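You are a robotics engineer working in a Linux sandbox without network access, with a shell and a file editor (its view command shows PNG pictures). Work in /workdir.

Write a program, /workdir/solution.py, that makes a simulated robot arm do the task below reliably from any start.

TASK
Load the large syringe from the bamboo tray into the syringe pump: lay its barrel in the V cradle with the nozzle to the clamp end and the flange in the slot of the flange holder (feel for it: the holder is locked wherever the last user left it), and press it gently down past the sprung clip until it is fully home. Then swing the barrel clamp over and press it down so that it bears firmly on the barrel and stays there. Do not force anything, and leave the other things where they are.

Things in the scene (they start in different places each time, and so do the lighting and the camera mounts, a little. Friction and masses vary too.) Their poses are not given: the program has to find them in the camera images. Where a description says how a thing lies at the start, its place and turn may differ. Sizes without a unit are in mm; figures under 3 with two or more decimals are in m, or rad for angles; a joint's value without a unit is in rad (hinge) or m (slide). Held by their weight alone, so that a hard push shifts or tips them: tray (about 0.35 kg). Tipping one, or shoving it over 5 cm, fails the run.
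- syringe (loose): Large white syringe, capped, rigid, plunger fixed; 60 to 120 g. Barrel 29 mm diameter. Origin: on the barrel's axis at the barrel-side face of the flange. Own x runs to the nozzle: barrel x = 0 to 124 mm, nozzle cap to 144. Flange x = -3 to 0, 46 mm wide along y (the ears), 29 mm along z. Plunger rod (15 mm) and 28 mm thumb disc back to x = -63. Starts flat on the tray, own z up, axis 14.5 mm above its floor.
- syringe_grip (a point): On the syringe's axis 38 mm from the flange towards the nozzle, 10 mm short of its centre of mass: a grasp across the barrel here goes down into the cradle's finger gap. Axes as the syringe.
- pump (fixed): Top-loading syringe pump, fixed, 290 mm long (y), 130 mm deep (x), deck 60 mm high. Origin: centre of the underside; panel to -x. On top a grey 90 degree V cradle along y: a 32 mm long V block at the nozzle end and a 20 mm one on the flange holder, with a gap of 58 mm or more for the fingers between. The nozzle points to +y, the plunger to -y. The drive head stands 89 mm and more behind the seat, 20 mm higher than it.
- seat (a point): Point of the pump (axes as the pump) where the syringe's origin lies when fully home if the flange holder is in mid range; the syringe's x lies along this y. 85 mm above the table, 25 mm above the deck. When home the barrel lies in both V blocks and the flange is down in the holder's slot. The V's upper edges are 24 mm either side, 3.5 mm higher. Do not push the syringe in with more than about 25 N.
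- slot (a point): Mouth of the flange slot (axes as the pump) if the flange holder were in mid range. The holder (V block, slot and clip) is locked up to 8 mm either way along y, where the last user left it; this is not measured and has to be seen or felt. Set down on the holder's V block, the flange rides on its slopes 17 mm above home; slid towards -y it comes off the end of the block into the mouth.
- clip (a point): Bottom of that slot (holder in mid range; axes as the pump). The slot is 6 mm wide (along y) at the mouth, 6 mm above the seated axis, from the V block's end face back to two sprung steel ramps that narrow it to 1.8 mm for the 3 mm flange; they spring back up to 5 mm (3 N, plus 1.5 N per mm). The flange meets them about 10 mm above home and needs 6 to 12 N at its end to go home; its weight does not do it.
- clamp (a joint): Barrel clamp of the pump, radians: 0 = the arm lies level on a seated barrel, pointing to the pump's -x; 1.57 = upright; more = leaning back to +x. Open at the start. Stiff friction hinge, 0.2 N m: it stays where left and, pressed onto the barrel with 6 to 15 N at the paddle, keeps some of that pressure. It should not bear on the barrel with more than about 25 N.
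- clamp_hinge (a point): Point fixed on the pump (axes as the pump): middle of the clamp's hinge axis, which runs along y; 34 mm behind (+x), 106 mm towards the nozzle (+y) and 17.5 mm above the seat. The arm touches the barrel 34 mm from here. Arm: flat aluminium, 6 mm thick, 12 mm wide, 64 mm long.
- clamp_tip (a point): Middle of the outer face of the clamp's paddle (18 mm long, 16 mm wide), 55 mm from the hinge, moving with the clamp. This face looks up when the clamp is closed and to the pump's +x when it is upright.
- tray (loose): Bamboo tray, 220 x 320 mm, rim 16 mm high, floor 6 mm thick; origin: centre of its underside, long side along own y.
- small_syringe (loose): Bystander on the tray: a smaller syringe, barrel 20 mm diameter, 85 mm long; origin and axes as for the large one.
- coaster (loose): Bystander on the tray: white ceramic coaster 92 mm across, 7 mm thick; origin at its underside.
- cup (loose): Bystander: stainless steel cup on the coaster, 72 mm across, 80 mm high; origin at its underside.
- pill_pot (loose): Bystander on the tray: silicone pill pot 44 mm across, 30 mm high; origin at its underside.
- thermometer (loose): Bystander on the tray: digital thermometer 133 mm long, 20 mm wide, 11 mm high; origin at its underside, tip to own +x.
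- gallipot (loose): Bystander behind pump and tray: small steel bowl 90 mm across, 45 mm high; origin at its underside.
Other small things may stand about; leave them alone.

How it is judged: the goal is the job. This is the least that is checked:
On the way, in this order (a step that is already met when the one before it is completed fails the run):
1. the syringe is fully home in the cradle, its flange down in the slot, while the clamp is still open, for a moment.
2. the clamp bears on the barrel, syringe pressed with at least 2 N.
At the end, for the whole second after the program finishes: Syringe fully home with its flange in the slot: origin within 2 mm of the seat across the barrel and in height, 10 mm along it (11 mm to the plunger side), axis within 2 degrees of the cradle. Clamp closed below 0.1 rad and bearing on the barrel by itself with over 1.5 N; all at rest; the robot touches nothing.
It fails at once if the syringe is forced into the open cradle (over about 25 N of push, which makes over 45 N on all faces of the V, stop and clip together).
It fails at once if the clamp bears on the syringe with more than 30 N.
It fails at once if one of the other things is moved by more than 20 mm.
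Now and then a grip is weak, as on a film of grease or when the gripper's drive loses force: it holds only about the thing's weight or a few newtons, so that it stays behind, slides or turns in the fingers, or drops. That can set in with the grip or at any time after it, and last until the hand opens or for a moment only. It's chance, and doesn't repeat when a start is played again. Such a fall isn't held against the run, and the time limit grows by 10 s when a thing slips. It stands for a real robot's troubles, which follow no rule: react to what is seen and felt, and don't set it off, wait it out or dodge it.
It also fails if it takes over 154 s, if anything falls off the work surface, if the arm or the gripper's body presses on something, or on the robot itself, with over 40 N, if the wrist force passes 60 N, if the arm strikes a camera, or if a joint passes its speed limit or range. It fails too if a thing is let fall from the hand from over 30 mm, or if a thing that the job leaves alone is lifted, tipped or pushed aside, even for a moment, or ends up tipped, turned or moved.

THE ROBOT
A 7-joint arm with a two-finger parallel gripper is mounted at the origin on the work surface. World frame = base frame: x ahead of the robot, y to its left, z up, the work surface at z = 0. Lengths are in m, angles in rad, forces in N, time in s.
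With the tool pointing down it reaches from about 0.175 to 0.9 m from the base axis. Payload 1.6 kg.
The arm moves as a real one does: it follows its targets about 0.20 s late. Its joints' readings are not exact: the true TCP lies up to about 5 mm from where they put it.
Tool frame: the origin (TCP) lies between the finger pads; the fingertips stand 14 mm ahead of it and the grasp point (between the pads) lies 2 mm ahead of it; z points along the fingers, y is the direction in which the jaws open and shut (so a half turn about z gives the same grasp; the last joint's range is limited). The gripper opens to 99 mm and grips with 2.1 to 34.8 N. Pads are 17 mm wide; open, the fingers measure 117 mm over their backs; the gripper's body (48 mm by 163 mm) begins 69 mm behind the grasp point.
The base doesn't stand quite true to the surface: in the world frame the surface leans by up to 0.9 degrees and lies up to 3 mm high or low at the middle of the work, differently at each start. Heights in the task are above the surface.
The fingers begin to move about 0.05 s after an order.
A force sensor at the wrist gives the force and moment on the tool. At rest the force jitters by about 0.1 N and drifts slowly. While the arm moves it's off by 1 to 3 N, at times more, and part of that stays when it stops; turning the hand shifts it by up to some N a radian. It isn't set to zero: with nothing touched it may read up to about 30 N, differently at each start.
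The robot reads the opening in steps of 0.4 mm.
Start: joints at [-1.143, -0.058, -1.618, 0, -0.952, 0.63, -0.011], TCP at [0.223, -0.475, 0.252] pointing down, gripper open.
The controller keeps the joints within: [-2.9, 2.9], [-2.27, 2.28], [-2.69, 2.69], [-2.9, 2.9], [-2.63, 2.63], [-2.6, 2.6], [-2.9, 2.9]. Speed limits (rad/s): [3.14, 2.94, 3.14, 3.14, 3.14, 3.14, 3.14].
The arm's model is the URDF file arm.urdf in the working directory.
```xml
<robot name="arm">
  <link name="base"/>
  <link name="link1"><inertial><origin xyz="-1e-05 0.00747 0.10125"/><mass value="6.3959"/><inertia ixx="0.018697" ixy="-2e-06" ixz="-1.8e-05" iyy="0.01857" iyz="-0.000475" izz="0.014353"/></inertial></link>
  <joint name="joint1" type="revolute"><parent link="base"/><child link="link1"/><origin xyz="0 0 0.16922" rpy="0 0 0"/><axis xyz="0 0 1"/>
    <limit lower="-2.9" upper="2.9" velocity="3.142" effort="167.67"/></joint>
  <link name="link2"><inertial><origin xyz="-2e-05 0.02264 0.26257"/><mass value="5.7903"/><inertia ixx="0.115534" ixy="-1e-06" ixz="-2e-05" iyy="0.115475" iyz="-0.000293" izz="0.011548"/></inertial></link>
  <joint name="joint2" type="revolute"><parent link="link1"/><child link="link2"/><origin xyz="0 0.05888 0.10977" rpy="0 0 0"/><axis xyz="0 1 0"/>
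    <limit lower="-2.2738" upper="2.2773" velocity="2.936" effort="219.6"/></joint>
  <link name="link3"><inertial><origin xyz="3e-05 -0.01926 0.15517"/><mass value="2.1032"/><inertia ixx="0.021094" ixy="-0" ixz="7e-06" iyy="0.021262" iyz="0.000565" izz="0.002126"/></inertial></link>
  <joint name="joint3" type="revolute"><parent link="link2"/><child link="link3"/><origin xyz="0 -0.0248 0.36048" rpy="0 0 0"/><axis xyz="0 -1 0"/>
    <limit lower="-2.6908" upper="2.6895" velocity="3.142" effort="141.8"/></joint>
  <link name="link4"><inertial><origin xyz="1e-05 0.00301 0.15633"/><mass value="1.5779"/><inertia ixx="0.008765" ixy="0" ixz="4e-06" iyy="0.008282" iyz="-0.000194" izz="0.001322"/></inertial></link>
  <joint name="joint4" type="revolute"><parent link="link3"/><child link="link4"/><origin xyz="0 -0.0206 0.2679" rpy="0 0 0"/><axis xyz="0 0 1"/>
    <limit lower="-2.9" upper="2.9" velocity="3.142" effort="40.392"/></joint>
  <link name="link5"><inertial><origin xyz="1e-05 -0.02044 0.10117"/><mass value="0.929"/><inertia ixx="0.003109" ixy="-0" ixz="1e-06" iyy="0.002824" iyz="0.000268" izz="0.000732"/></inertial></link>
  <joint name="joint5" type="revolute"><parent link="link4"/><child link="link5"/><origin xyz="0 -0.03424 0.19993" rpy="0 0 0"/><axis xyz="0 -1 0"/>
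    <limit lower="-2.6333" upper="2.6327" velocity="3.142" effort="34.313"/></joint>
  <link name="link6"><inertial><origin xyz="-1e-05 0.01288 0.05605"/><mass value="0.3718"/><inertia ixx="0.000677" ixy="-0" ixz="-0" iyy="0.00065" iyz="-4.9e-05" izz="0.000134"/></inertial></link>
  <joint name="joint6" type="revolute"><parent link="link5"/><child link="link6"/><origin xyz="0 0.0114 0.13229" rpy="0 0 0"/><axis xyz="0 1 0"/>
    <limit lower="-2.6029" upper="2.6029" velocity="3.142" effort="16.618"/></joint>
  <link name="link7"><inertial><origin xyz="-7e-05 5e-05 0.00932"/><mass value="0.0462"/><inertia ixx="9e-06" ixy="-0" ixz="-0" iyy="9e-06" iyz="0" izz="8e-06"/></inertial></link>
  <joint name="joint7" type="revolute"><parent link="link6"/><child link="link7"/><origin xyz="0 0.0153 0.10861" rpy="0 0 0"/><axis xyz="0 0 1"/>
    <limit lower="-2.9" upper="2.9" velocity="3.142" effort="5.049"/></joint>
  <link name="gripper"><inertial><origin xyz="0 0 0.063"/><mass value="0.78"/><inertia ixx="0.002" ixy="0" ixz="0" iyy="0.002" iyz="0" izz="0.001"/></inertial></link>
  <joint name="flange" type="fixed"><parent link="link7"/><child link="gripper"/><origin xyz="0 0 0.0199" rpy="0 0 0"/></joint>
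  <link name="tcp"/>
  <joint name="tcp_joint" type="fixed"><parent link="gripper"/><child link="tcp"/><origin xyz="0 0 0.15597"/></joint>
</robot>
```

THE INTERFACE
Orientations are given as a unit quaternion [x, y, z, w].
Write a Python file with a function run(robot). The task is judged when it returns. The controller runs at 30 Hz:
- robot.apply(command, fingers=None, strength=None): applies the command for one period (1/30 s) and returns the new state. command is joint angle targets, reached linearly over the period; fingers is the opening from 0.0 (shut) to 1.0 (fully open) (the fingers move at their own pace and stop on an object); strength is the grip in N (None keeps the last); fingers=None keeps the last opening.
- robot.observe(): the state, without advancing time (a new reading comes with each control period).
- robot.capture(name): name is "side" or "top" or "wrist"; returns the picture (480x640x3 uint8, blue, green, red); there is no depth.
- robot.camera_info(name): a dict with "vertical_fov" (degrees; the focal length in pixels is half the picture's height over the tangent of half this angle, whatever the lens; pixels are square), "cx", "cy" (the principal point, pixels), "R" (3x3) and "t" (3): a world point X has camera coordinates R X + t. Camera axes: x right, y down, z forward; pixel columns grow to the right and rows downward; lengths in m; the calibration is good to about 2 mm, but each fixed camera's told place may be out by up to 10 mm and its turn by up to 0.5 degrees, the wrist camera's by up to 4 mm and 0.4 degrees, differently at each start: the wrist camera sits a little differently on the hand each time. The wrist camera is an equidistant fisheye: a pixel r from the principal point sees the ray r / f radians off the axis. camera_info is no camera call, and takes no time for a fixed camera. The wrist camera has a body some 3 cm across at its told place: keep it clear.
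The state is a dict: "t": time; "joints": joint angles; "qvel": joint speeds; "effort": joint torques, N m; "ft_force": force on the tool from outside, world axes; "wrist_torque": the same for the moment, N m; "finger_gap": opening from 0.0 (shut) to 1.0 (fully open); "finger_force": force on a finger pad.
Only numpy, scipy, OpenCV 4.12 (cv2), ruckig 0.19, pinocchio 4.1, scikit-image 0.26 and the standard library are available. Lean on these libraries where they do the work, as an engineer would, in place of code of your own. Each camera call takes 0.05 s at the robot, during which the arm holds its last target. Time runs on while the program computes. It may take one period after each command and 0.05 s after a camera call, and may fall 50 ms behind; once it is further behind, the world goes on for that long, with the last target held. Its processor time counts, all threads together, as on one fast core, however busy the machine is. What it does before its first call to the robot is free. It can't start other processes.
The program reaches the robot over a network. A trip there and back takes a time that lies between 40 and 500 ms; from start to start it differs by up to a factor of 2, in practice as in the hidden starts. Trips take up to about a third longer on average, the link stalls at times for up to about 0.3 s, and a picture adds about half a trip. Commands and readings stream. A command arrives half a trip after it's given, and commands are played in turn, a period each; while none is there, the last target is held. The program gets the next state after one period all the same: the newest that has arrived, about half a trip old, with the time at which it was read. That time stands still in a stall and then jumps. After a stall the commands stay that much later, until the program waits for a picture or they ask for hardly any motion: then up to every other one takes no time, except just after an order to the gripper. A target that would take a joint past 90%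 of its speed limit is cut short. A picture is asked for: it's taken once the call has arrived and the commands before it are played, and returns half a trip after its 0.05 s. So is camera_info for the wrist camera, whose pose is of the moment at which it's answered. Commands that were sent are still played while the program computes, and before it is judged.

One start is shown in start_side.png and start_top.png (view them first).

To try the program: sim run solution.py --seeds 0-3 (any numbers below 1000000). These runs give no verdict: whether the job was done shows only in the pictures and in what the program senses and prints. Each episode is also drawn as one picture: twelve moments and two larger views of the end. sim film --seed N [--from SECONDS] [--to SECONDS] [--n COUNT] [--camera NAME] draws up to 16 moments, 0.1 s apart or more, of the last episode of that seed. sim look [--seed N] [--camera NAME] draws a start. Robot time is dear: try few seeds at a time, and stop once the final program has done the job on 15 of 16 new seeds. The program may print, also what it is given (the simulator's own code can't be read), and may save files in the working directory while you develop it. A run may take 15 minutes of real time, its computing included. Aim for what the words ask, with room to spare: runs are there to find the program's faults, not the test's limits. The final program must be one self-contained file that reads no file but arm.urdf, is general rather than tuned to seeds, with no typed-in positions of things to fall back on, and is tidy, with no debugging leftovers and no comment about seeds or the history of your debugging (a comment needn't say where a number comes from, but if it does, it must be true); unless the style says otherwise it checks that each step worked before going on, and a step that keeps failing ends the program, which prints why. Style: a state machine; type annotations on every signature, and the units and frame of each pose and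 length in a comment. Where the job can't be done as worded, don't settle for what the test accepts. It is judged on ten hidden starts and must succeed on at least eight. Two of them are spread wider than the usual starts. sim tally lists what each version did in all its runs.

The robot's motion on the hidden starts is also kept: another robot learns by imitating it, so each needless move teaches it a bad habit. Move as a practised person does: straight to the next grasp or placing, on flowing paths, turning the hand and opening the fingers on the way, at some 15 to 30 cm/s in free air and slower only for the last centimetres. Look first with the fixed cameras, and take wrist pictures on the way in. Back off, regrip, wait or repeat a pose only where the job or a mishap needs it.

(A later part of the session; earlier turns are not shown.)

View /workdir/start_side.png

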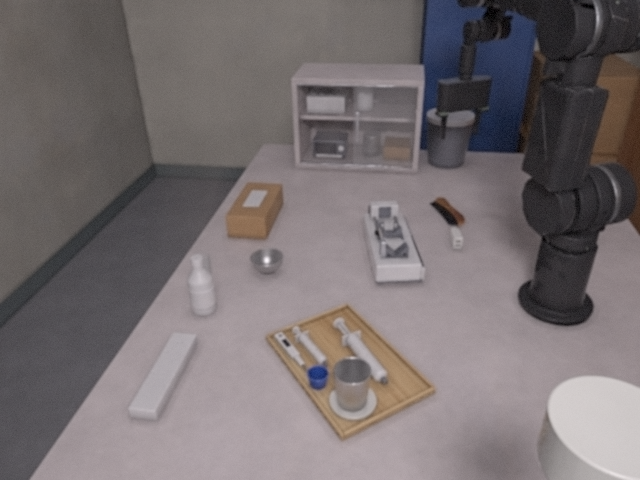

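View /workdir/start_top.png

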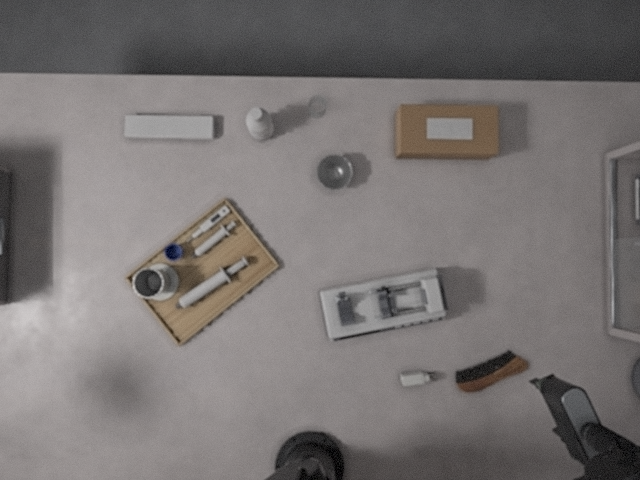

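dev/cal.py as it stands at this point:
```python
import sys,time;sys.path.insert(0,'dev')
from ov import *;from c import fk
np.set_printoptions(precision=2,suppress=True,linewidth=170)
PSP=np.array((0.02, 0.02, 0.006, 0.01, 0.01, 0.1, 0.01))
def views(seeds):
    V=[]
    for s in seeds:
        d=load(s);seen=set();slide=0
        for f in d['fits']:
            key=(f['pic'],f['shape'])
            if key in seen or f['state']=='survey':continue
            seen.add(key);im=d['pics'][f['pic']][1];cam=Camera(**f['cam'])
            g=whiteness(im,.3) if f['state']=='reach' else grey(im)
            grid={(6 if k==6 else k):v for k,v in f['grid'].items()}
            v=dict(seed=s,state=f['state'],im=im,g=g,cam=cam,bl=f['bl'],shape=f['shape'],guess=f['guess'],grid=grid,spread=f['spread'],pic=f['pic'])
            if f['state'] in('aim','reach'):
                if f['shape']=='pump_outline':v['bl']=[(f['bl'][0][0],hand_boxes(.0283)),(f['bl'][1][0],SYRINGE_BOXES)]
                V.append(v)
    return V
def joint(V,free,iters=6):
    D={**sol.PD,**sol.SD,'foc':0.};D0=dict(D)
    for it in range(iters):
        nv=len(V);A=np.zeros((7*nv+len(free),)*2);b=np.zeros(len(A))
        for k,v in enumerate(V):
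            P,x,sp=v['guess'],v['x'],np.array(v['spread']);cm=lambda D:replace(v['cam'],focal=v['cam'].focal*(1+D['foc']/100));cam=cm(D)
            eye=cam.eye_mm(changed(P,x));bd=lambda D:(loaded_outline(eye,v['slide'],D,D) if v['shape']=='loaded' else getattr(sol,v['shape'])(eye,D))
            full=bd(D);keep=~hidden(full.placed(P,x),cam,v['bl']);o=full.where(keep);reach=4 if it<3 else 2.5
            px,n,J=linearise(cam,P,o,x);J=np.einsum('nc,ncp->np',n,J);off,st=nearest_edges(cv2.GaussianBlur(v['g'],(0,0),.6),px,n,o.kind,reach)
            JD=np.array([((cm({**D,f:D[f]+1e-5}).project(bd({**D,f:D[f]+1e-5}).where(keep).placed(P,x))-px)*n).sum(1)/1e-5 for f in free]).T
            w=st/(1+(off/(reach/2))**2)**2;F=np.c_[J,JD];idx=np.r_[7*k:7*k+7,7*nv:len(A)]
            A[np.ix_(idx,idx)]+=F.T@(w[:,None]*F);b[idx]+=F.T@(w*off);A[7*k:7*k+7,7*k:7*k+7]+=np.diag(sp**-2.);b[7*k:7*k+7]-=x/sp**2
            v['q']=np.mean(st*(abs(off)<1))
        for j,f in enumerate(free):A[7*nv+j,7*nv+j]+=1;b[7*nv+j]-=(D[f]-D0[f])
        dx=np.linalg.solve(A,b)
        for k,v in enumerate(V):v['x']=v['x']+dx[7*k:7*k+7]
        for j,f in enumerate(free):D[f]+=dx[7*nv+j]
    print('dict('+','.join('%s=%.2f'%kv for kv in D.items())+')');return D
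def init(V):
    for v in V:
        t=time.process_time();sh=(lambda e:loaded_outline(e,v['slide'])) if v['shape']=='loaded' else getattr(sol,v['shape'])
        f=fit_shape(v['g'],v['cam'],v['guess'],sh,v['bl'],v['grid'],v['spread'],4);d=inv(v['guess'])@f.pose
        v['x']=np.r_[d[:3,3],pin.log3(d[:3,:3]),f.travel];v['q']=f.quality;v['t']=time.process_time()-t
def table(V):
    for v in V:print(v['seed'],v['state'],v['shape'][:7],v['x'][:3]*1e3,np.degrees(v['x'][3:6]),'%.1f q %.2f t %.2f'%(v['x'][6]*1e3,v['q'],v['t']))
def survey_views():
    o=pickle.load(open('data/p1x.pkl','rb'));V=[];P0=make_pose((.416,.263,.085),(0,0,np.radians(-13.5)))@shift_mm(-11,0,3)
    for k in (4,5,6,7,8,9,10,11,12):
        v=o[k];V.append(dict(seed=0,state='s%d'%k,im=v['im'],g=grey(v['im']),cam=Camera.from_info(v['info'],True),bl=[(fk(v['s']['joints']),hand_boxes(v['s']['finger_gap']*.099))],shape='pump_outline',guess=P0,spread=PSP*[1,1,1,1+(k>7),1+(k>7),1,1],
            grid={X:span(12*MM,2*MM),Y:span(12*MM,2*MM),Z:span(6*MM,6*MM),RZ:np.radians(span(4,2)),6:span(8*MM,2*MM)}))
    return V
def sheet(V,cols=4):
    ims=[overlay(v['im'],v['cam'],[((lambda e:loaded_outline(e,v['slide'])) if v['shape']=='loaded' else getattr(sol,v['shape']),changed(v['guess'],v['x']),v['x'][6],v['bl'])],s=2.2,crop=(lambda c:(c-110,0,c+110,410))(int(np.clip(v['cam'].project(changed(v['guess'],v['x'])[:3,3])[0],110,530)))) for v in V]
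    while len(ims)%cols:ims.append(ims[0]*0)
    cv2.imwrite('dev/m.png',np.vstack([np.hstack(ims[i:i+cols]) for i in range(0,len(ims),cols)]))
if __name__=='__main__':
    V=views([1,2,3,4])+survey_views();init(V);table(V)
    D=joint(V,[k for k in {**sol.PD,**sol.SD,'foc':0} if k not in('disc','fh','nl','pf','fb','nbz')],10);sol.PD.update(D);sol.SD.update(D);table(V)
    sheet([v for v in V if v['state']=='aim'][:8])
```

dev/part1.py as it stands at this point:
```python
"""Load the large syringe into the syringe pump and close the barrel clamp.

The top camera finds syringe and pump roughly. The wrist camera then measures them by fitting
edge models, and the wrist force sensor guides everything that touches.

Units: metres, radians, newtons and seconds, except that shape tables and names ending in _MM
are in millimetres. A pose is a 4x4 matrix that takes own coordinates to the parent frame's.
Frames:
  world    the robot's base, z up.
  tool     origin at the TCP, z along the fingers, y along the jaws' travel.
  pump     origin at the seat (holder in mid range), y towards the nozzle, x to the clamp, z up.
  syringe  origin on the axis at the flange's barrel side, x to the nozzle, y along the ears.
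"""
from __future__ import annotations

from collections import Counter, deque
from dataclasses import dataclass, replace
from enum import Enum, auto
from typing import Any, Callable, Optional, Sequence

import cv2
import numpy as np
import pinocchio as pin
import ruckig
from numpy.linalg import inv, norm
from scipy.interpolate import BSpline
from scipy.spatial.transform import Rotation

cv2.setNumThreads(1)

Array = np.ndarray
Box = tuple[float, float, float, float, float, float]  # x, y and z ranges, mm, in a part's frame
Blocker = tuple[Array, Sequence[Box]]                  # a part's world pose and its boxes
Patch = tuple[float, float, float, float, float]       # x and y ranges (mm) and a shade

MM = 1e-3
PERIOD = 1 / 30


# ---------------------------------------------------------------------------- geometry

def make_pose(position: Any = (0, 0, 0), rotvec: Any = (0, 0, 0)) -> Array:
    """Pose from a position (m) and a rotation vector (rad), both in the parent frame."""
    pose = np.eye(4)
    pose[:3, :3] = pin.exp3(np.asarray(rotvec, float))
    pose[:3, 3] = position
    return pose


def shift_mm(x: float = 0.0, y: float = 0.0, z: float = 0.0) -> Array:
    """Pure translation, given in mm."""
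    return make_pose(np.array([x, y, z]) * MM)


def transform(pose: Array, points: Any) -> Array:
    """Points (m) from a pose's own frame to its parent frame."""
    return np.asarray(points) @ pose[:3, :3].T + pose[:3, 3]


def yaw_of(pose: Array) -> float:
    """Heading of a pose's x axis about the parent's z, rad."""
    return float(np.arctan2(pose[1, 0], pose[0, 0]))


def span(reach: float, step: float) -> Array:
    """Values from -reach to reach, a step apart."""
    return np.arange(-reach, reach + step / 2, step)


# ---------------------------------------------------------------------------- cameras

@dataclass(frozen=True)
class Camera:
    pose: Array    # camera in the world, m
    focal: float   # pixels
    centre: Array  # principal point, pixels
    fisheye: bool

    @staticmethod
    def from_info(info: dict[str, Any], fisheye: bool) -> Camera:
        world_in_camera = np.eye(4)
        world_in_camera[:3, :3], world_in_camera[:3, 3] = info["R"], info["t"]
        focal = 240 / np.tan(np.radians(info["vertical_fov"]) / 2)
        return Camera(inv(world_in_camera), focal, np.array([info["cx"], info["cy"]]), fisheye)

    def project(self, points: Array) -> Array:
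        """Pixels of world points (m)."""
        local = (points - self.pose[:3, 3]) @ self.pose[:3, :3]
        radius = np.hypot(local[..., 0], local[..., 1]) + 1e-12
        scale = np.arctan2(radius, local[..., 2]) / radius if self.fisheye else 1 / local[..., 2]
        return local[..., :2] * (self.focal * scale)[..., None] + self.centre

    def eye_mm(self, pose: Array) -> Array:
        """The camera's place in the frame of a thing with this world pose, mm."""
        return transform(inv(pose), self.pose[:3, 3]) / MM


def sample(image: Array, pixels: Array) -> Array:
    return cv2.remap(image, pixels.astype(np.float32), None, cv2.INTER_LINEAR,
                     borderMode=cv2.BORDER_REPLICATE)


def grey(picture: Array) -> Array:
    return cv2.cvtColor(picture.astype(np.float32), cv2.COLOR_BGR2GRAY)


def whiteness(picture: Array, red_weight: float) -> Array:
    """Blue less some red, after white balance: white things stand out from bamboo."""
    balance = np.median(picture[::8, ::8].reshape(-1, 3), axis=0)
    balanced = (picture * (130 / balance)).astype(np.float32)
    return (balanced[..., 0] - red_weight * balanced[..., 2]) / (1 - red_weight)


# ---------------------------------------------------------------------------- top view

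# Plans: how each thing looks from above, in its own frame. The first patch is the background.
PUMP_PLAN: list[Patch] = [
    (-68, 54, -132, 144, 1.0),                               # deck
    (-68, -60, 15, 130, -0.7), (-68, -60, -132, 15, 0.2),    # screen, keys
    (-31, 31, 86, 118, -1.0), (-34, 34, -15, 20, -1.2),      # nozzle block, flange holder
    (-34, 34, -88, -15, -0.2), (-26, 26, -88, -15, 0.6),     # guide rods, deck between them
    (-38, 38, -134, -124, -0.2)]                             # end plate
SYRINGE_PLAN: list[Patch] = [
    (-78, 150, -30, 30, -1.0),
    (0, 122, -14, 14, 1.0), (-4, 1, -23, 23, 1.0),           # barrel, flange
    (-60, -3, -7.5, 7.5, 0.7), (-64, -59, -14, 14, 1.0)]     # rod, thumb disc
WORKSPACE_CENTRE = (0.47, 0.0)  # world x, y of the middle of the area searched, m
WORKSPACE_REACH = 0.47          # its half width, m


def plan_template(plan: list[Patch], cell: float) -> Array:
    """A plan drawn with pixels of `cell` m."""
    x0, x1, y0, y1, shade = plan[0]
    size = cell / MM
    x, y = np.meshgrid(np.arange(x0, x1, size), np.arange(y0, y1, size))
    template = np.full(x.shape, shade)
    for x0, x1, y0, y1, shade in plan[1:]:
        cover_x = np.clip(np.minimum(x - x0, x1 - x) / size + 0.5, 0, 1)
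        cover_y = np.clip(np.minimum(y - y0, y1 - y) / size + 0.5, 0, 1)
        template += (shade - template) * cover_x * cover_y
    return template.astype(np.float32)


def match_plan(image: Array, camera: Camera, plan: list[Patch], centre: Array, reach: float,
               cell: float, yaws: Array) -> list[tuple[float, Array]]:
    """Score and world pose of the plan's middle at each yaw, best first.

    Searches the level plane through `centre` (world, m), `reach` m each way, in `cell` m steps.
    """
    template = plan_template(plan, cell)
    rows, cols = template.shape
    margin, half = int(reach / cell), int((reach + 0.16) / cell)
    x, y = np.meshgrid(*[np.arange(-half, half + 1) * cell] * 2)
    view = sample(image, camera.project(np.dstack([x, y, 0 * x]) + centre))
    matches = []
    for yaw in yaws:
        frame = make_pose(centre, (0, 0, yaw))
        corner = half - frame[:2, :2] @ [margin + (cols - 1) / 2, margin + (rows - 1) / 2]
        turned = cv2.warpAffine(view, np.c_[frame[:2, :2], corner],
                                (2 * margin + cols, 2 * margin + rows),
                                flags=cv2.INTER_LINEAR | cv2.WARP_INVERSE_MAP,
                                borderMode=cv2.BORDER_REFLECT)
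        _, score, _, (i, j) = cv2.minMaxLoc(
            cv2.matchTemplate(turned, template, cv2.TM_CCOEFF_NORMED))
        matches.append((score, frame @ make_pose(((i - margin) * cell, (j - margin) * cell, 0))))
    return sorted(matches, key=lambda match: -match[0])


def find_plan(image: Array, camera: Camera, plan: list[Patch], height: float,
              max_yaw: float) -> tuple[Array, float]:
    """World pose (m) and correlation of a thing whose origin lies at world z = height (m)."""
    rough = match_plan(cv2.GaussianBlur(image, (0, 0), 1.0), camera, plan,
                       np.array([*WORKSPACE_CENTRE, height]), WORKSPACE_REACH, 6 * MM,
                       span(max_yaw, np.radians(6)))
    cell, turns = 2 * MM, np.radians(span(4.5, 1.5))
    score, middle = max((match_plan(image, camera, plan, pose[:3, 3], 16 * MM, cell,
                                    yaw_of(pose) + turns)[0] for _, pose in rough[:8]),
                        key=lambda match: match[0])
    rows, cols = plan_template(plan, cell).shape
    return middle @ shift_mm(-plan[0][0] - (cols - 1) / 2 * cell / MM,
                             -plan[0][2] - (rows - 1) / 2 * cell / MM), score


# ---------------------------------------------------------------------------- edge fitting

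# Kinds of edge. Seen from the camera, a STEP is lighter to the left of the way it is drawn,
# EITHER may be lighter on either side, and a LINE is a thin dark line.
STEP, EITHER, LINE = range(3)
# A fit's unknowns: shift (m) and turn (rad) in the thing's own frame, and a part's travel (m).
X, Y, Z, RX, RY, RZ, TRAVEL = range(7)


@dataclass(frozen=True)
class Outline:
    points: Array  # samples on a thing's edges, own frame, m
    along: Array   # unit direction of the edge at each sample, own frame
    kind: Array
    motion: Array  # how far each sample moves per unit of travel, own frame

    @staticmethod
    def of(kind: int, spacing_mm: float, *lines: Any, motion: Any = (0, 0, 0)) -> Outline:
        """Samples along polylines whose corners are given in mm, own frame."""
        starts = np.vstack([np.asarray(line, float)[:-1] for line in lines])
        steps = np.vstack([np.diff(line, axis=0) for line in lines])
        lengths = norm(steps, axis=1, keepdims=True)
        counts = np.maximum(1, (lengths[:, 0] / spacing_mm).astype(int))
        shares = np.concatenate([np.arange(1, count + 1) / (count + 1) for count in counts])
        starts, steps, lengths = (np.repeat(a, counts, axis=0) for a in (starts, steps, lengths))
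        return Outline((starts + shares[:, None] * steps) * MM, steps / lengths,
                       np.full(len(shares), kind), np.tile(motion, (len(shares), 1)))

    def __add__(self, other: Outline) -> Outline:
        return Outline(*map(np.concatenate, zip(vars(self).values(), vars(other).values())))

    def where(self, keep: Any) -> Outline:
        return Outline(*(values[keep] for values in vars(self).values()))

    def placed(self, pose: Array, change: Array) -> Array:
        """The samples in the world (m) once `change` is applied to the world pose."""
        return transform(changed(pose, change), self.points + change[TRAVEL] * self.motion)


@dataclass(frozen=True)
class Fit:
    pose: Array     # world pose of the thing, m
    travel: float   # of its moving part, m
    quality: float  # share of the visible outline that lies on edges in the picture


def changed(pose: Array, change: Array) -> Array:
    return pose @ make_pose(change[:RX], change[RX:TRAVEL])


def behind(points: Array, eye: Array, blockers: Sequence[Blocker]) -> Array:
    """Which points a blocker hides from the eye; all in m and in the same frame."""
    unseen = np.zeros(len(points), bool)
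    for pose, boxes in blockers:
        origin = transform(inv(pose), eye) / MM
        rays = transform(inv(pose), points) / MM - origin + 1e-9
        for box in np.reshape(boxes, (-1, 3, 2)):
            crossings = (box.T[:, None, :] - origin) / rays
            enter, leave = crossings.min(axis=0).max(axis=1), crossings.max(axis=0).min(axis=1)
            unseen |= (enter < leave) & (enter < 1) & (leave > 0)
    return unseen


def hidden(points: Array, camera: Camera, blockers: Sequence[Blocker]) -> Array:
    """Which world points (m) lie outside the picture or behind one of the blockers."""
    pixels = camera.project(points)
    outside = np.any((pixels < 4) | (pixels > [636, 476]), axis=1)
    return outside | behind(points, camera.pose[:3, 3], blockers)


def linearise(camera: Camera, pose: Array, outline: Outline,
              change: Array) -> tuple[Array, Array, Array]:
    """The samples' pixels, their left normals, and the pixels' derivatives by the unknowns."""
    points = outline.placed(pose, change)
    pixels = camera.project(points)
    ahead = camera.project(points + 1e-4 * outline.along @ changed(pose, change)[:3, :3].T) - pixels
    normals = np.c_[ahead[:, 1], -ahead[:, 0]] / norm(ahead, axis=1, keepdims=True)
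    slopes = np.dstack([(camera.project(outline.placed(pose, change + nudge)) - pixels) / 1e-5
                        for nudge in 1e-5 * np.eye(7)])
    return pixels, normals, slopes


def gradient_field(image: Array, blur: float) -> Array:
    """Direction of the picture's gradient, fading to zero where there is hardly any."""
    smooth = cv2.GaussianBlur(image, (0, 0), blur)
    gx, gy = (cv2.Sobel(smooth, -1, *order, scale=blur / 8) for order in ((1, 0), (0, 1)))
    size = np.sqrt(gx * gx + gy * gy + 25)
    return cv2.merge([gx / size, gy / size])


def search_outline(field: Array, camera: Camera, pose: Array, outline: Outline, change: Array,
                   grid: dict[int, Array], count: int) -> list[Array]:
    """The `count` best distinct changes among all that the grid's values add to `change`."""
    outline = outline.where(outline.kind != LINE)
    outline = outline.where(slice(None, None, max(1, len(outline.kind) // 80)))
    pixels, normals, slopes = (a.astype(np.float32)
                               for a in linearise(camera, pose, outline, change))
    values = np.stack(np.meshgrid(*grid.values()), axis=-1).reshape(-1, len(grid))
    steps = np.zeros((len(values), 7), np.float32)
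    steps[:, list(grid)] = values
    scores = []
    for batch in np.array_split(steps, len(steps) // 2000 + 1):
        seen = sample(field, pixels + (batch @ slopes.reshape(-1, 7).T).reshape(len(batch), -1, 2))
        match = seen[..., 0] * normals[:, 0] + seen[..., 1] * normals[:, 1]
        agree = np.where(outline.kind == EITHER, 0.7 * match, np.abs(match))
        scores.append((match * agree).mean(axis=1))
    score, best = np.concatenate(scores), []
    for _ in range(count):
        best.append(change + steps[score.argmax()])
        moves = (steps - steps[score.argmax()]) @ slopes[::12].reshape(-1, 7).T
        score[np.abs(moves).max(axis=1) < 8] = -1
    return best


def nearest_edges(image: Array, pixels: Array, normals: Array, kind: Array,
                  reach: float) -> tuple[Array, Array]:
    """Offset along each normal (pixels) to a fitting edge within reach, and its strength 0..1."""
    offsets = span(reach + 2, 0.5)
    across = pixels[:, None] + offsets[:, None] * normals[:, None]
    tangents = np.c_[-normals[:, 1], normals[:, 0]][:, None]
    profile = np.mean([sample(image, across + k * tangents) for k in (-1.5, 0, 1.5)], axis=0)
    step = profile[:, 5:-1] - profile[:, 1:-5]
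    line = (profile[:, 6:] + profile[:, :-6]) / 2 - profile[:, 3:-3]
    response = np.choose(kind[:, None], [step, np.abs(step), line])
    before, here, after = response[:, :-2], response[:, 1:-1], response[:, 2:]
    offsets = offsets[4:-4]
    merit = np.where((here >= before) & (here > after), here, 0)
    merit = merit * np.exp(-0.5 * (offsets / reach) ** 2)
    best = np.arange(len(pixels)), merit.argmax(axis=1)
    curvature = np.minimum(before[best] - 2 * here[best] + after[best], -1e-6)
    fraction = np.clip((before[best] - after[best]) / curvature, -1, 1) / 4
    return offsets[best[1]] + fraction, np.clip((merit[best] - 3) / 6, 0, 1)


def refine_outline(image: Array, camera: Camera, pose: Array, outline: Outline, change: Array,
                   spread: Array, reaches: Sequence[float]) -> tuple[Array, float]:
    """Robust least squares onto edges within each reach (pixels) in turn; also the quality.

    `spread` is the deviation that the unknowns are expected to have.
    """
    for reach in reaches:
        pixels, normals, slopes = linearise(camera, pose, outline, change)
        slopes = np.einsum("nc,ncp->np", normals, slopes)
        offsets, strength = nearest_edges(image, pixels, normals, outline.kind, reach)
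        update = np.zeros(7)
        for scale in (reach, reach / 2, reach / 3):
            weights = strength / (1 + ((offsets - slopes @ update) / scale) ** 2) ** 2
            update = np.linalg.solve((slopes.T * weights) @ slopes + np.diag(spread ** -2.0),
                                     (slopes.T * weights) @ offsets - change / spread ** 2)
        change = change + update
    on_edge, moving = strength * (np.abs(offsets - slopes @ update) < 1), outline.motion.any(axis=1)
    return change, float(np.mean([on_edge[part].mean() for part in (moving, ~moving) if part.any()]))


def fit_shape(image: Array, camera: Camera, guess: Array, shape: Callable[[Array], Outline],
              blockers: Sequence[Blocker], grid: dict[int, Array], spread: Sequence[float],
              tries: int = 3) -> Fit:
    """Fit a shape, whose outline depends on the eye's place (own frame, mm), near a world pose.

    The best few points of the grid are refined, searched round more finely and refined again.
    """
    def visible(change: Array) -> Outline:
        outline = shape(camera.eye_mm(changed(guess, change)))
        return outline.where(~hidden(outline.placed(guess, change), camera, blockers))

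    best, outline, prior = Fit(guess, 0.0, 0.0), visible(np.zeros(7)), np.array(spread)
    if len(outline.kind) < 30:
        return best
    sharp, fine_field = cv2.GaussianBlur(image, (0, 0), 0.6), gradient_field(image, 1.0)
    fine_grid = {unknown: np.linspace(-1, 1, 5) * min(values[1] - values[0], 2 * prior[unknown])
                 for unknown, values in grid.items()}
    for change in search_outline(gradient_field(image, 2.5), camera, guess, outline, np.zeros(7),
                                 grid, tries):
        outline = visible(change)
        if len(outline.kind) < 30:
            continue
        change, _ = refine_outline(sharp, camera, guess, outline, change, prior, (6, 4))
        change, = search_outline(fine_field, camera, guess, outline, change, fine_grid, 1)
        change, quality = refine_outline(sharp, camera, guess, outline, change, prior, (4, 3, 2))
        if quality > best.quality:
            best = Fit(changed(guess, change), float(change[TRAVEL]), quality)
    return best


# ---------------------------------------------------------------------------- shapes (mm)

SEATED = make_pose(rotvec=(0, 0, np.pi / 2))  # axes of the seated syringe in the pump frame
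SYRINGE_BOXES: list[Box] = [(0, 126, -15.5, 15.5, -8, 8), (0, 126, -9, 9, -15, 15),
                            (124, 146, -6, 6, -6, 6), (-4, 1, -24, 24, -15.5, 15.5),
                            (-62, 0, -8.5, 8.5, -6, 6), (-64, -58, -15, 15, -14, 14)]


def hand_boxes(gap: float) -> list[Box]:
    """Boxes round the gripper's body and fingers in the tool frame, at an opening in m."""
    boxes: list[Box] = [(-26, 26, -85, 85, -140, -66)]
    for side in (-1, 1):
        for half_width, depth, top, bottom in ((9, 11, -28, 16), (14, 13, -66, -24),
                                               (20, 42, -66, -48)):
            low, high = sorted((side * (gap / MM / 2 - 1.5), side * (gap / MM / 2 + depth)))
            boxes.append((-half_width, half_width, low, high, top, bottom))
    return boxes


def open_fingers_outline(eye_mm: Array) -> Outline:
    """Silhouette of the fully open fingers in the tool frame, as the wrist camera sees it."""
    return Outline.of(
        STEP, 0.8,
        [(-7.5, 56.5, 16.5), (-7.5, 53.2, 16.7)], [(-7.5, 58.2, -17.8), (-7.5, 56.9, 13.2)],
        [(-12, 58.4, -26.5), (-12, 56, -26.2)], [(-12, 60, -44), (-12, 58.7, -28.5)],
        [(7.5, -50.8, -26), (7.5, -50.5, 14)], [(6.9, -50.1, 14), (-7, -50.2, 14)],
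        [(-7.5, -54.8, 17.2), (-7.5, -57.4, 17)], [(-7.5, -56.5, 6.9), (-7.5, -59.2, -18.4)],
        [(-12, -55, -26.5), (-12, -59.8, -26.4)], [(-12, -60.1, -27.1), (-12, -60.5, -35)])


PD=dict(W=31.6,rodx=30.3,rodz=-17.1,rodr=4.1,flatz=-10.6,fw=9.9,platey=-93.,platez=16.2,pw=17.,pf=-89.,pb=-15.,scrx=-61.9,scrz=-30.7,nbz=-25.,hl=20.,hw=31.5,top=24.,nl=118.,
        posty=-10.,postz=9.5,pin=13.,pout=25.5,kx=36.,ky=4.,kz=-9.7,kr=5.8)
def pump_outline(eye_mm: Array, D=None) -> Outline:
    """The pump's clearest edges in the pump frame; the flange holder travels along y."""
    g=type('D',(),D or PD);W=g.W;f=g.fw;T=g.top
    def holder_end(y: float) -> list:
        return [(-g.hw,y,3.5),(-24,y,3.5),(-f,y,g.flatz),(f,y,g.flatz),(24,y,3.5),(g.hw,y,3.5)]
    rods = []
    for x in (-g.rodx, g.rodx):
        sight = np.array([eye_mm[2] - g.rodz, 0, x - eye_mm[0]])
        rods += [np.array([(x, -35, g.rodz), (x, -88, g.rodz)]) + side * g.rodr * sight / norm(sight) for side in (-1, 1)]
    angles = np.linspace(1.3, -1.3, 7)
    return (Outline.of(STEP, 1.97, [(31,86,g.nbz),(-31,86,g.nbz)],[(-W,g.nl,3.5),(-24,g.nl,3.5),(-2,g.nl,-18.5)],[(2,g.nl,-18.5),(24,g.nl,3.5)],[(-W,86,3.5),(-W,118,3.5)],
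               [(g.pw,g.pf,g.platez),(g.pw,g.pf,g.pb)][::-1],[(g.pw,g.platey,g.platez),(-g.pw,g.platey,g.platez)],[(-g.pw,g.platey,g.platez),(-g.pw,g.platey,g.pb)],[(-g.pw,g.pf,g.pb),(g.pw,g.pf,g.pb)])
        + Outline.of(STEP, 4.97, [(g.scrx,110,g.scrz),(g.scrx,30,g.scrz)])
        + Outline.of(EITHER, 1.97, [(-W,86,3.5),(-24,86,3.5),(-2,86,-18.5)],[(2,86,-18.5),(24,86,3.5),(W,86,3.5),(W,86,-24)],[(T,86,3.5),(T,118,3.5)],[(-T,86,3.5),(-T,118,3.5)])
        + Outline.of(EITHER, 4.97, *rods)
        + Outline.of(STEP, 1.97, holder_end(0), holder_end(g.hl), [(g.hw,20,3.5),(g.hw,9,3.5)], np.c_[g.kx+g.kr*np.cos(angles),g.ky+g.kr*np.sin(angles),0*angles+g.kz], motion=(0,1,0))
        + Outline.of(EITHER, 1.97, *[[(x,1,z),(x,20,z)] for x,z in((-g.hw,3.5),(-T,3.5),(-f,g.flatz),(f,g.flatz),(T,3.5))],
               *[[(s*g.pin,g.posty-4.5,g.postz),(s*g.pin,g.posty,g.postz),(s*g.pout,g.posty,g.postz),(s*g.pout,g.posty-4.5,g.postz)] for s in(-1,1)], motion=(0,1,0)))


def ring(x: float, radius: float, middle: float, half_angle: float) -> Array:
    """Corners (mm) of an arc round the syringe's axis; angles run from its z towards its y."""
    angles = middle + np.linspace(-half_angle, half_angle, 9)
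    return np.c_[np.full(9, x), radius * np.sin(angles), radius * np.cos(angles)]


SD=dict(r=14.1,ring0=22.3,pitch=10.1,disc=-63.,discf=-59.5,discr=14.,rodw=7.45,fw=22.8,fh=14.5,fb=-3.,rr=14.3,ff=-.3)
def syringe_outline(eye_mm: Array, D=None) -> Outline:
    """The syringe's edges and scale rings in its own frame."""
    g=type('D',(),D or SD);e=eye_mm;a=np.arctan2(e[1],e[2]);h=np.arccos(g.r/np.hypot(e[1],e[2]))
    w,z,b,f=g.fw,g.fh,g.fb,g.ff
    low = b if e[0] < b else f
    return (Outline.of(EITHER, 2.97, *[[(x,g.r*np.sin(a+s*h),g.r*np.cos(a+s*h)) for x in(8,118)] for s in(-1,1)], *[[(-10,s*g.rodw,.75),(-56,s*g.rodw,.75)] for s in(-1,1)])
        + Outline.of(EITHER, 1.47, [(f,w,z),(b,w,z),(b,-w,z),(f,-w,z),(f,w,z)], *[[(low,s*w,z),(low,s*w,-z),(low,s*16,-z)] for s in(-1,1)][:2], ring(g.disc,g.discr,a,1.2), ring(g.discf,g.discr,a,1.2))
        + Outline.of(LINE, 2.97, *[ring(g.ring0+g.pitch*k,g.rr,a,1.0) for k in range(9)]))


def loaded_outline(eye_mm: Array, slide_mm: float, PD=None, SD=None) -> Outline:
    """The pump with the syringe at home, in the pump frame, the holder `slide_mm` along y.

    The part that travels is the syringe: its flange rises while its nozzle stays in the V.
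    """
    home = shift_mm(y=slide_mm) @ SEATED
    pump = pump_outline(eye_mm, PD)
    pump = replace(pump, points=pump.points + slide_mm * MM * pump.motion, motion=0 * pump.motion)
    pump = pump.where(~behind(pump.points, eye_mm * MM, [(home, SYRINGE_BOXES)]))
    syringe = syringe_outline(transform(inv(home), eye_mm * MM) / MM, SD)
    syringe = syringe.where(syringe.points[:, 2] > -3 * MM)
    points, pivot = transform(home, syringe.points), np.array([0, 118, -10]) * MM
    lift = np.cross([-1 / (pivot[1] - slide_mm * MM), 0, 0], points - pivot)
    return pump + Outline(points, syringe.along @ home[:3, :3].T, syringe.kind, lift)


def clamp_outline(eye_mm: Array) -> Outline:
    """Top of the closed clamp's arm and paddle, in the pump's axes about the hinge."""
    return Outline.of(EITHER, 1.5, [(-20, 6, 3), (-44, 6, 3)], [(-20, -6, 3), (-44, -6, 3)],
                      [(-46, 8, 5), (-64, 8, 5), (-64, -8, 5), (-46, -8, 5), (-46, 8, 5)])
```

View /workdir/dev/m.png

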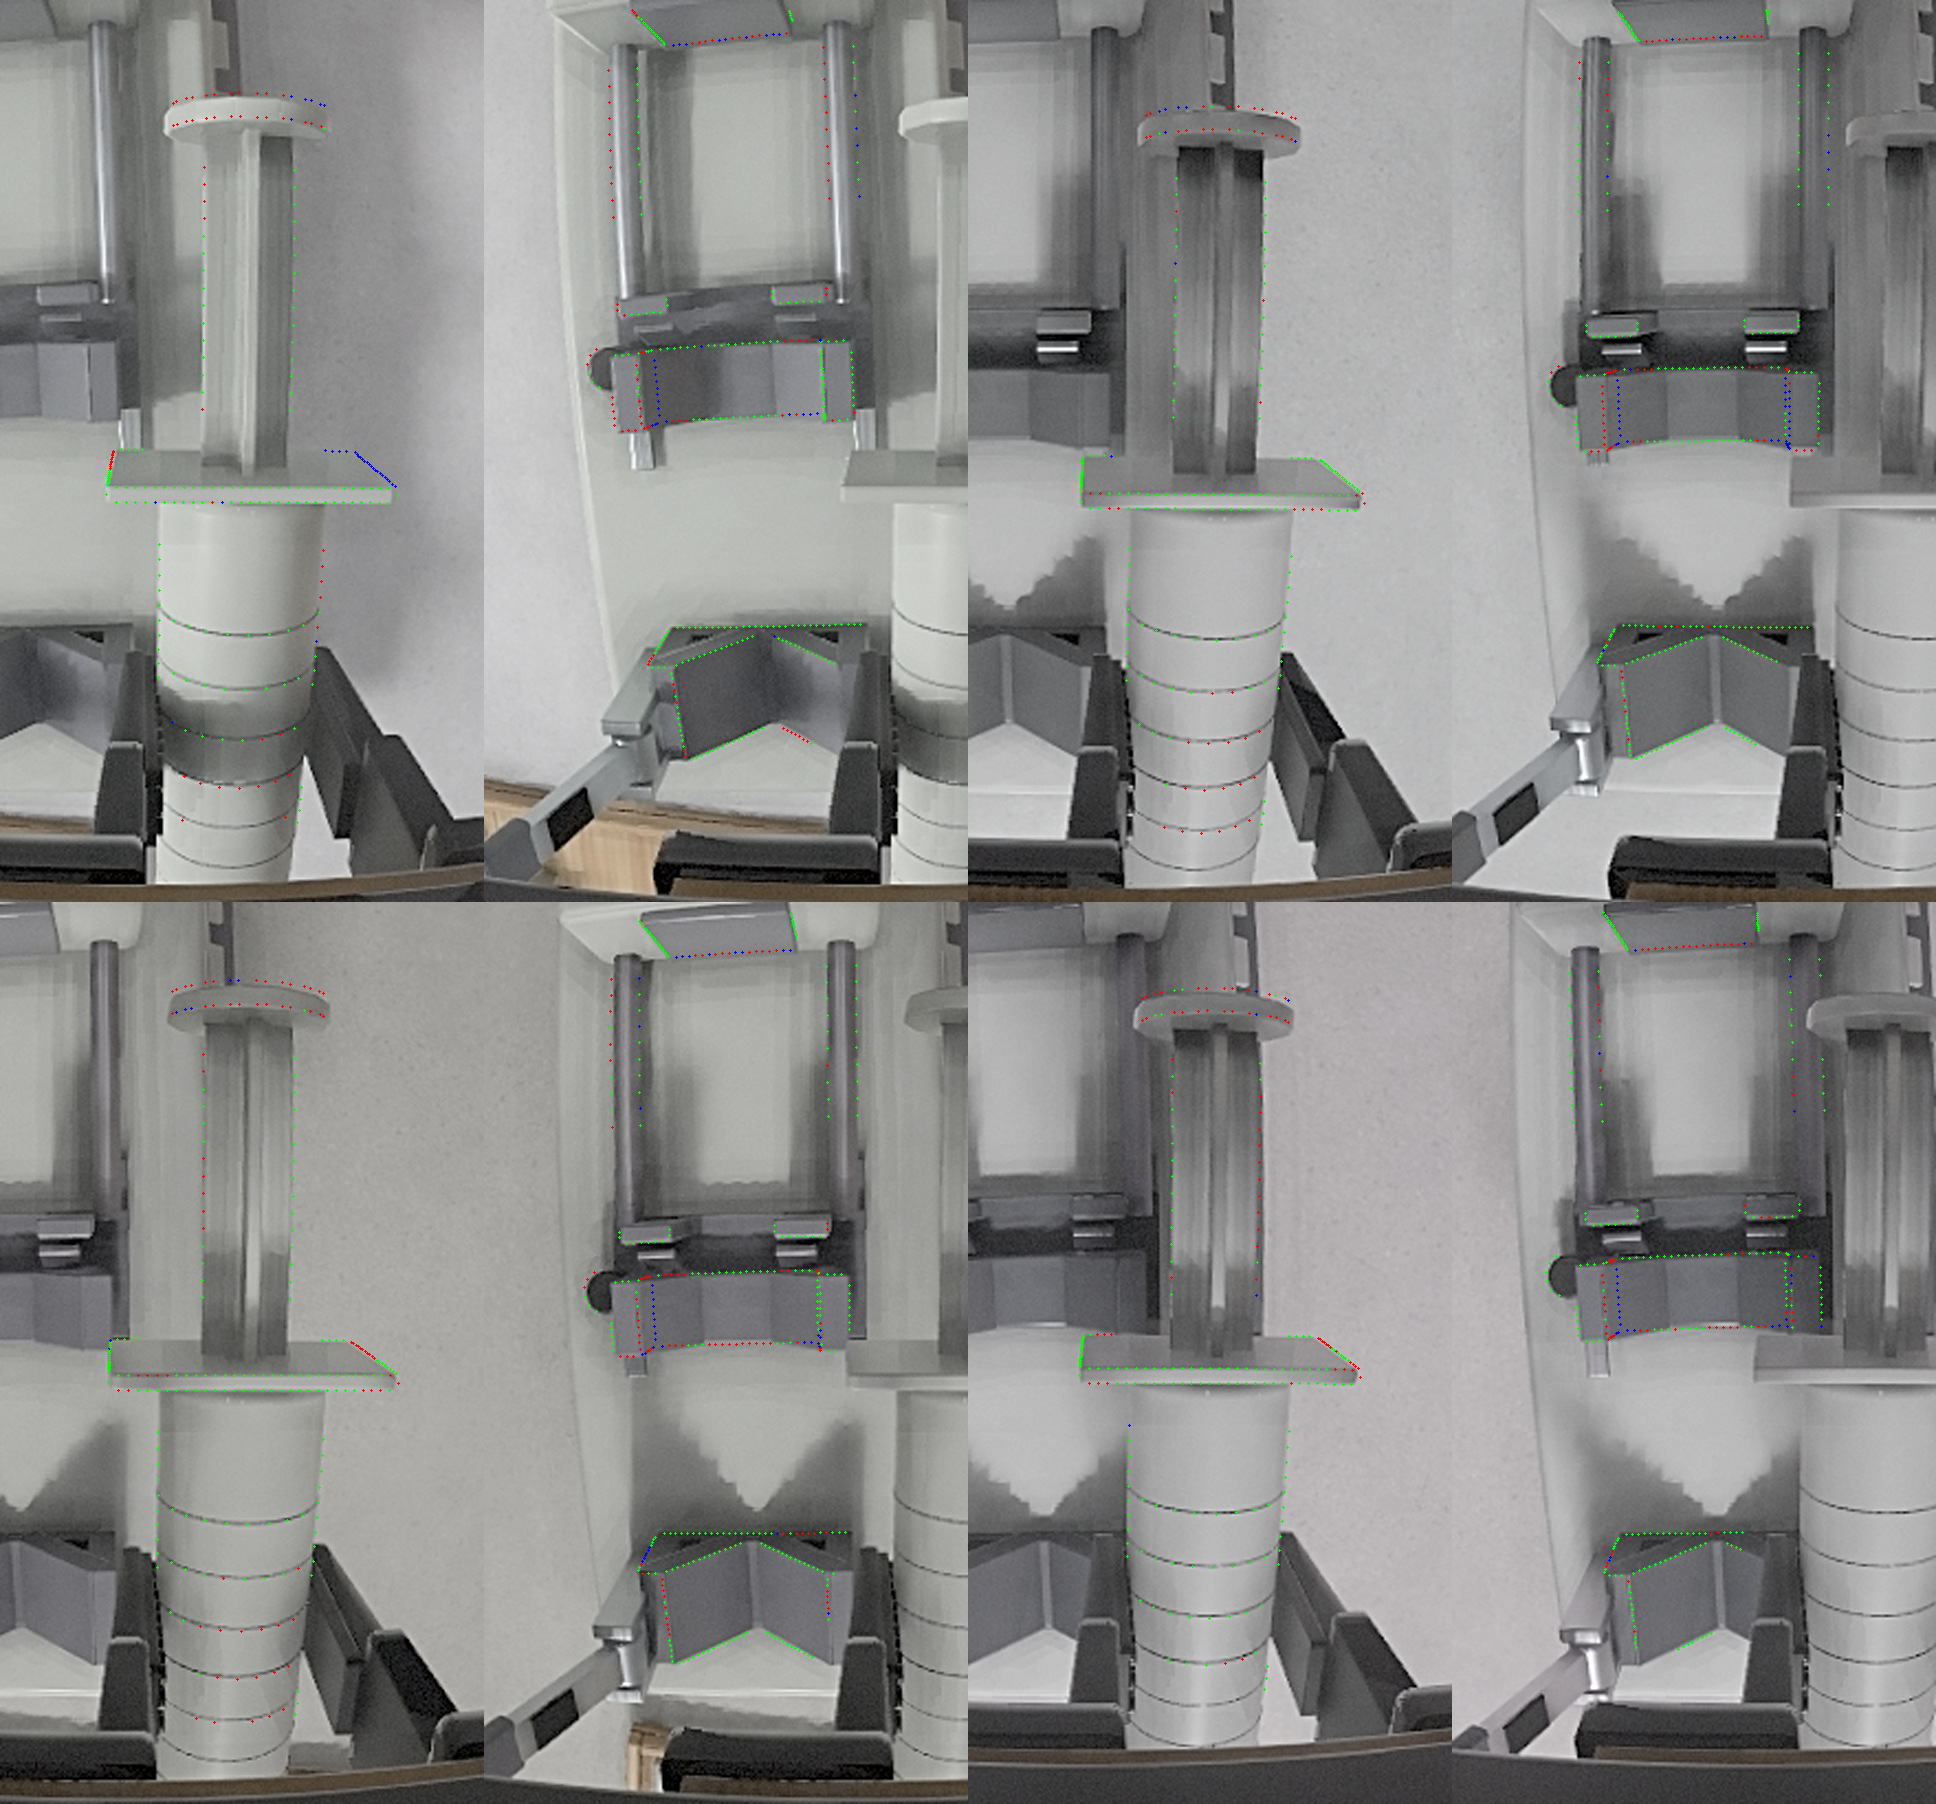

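```bash
cd /workdir; sed -i 's/flatz=-10.6,fw=9.9/flatz=-10.6,flw=9.9/; s/W=g.W;f=g.fw;/W=g.W;f=g.flw;/; s/platez=16.2,pw=17.,pf=-89.,pb=-15./platez=18.,pw=18.,pf=-89.,pb=-18./; s/platey=-93./platey=-92.2/' dev/part1.py; cat dev/part1.py dev/part2.py > dev/sol.py
cat >> dev/cal.py <<'E'
E
python - <<'E'
s=open('dev/cal.py').read()
a=s.index("if __name__")
s=s[:a]+'''def contact(V):
    for s in sorted({v['seed'] for v in V if v['state']=='aim'}):
        d=load(s);vs=[v for v in V if v['seed']==s and v['state']=='aim'];sy=[v for v in vs if v['shape'][0]=='s'][0];pu=[v for v in vs if v['shape'][0]=='p'][0]
        i=[i for n,i in d['marks'] if n=='inspect'][0];T=fk(d['log'][i-1][2]['joints']);held=inv(sy['bl'][0][0])@changed(sy['guess'],sy['x'])
        home=changed(pu['guess'],pu['x'])@make_pose((0,pu['x'][6],0))@SEATED;r=inv(home)@T@held
        print('contact',s,r[:3,3]*1e3,transform(r,[.046,0,0])*1e3,np.degrees(tilts(r)),'held',held[:3,3]*1e3)
if __name__=='__main__':
    V=views([1,2,3,4])+survey_views();init(V);contact(V)
    import copy
    for fix in [('foc',),()]:
        W=copy.deepcopy(V)
        D=joint(W,[k for k in {**sol.PD,**sol.SD,'foc':0} if k not in('disc','fh','nl','pf','fb','nbz','pitch')+fix],10);contact(W);print(np.mean([v['q'] for v in W]));table(W[12:17])
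    sol.PD.update(D);sol.SD.update(D)
    for s in range(5):
        U=copy.deepcopy([v for v in W if v['seed']==s]);import io,contextlib
        with contextlib.redirect_stdout(io.StringIO()):f=joint(U,['foc'],8)['foc']
        print(s,f)
'''
open('dev/cal.py','w').write(s)
E
python dev/cal.py
```

```text
contact 1 [-1.31  0.83 -1.79] [44.68  0.1  -1.93] [-0.51  0.17 -0.91] held [-46.44  -0.35   1.79]
contact 2 [-0.12 -0.46  3.83] [45.88 -0.82  3.97] [ 0.1  -0.17 -0.45] held [-46.35  -0.59   3.43]
contact 3 [-0.37  2.26  3.89] [45.6   0.72  4.3 ] [ 0.07 -0.51 -1.92] held [-46.97  -0.19   3.18]
contact 4 [-0.13 -1.    3.59] [45.86 -0.57  4.  ] [-0.01 -0.51  0.53] held [-46.32  -0.15   3.14]
dict(W=31.36,rodx=30.27,rodz=-16.69,rodr=4.01,flatz=-10.77,flw=9.46,platey=-91.75,platez=19.26,pw=18.09,pf=-89.00,pb=-20.29,scrx=-61.63,scrz=-31.69,nbz=-25.00,hl=19.68,hw=31.35,top=23.85,nl=118.00,posty=-10.37,postz=8.71,pin=13.23,pout=26.30,kx=36.35,ky=3.74,kz=-9.05,kr=6.28,r=14.38,ring0=22.01,pitch=10.10,disc=-63.00,discf=-59.28,discr=13.59,rodw=7.43,fw=22.80,fh=14.50,fb=-3.00,rr=14.19,ff=-0.62,foc=0.00)
contact 1 [-1.48  0.53 -1.97] [44.51 -0.42 -2.01] [-1.13  0.05 -1.18] held [-46.5   -0.14   1.06]
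contact 2 [-0.27 -0.54  3.79] [45.73 -0.83  3.67] [-0.16  0.15 -0.35] held [-46.41  -0.54   2.66]
contact 3 [-0.55  2.14  3.89] [45.42  0.73  4.22] [-0.23 -0.41 -1.76] held [-47.01  -0.15   2.37]
contact 4 [-0.32 -1.01  3.41] [45.67 -0.63  3.86] [-0.28 -0.55  0.47] held [-46.38  -0.12   2.34]
0.8583193413164325
0 s4 pump_ou [-1.06 -1.   -1.1 ] [ 0.34  0.51 -0.14] 6.0 q 0.86 t 0.46
0 s5 pump_ou [-1.24 -1.39  0.31] [ 0.34  0.61 -0.19] 6.0 q 0.84 t 0.43
0 s6 pump_ou [-0.38 -0.78  0.65] [ 0.32  0.29 -0.16] 5.9 q 0.88 t 0.45
0 s7 pump_ou [-2.06 -2.19 -1.57] [ 0.17  0.4  -0.35] 5.9 q 0.75 t 0.40
0 s8 pump_ou [-0.76 -2.71  0.42] [ 0.12 -0.08 -0.42] 5.8 q 0.87 t 0.45
dict(W=31.36,rodx=30.26,rodz=-16.60,rodr=4.00,flatz=-10.82,flw=9.46,platey=-91.61,platez=19.32,pw=18.11,pf=-89.00,pb=-19.96,scrx=-61.66,scrz=-31.46,nbz=-25.00,hl=19.66,hw=31.32,top=23.84,nl=118.00,posty=-10.32,postz=8.64,pin=13.22,pout=26.28,kx=36.35,ky=3.71,kz=-9.05,kr=6.28,r=14.39,ring0=21.95,pitch=10.10,disc=-63.00,discf=-59.26,discr=13.59,rodw=7.43,fw=22.81,fh=14.50,fb=-3.00,rr=14.33,ff=-0.62,foc=-1.06)
contact 1 [-1.23  0.48 -3.03] [44.76 -0.45 -3.05] [-1.07  0.03 -1.16] held [-46.91  -0.14  -0.37]
contact 2 [ 0.01 -0.55  2.76] [46.01 -0.82  2.63] [-0.12  0.17 -0.34] held [-46.84  -0.55   1.21]
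contact 3 [-0.29  2.18  2.81] [45.69  0.78  3.12] [-0.15 -0.38 -1.74] held [-47.44  -0.16   0.93]
contact 4 [-0.07 -1.02  2.42] [45.92 -0.62  2.82] [-0.27 -0.5   0.5 ] held [-46.82  -0.12   0.87]
0.8591125222152504
0 s4 pump_ou [-1.12 -1.86  1.76] [ 0.41  0.52 -0.15] 6.0 q 0.87 t 0.46
0 s5 pump_ou [-1.26 -1.97  2.45] [ 0.38  0.63 -0.2 ] 5.9 q 0.85 t 0.43
0 s6 pump_ou [-0.46 -1.66  3.54] [ 0.41  0.31 -0.18] 5.9 q 0.89 t 0.45
0 s7 pump_ou [-2.08 -3.02  1.48] [ 0.07  0.43 -0.36] 5.9 q 0.75 t 0.40
0 s8 pump_ou [-1.09 -3.54  3.43] [ 0.1  -0.12 -0.43] 5.8 q 0.87 t 0.45
0 -1.1240574024851528
1 -0.7564941918784421
2 -0.7670953222649781
3 -0.5359508262003789
4 0.11888194689122265
```

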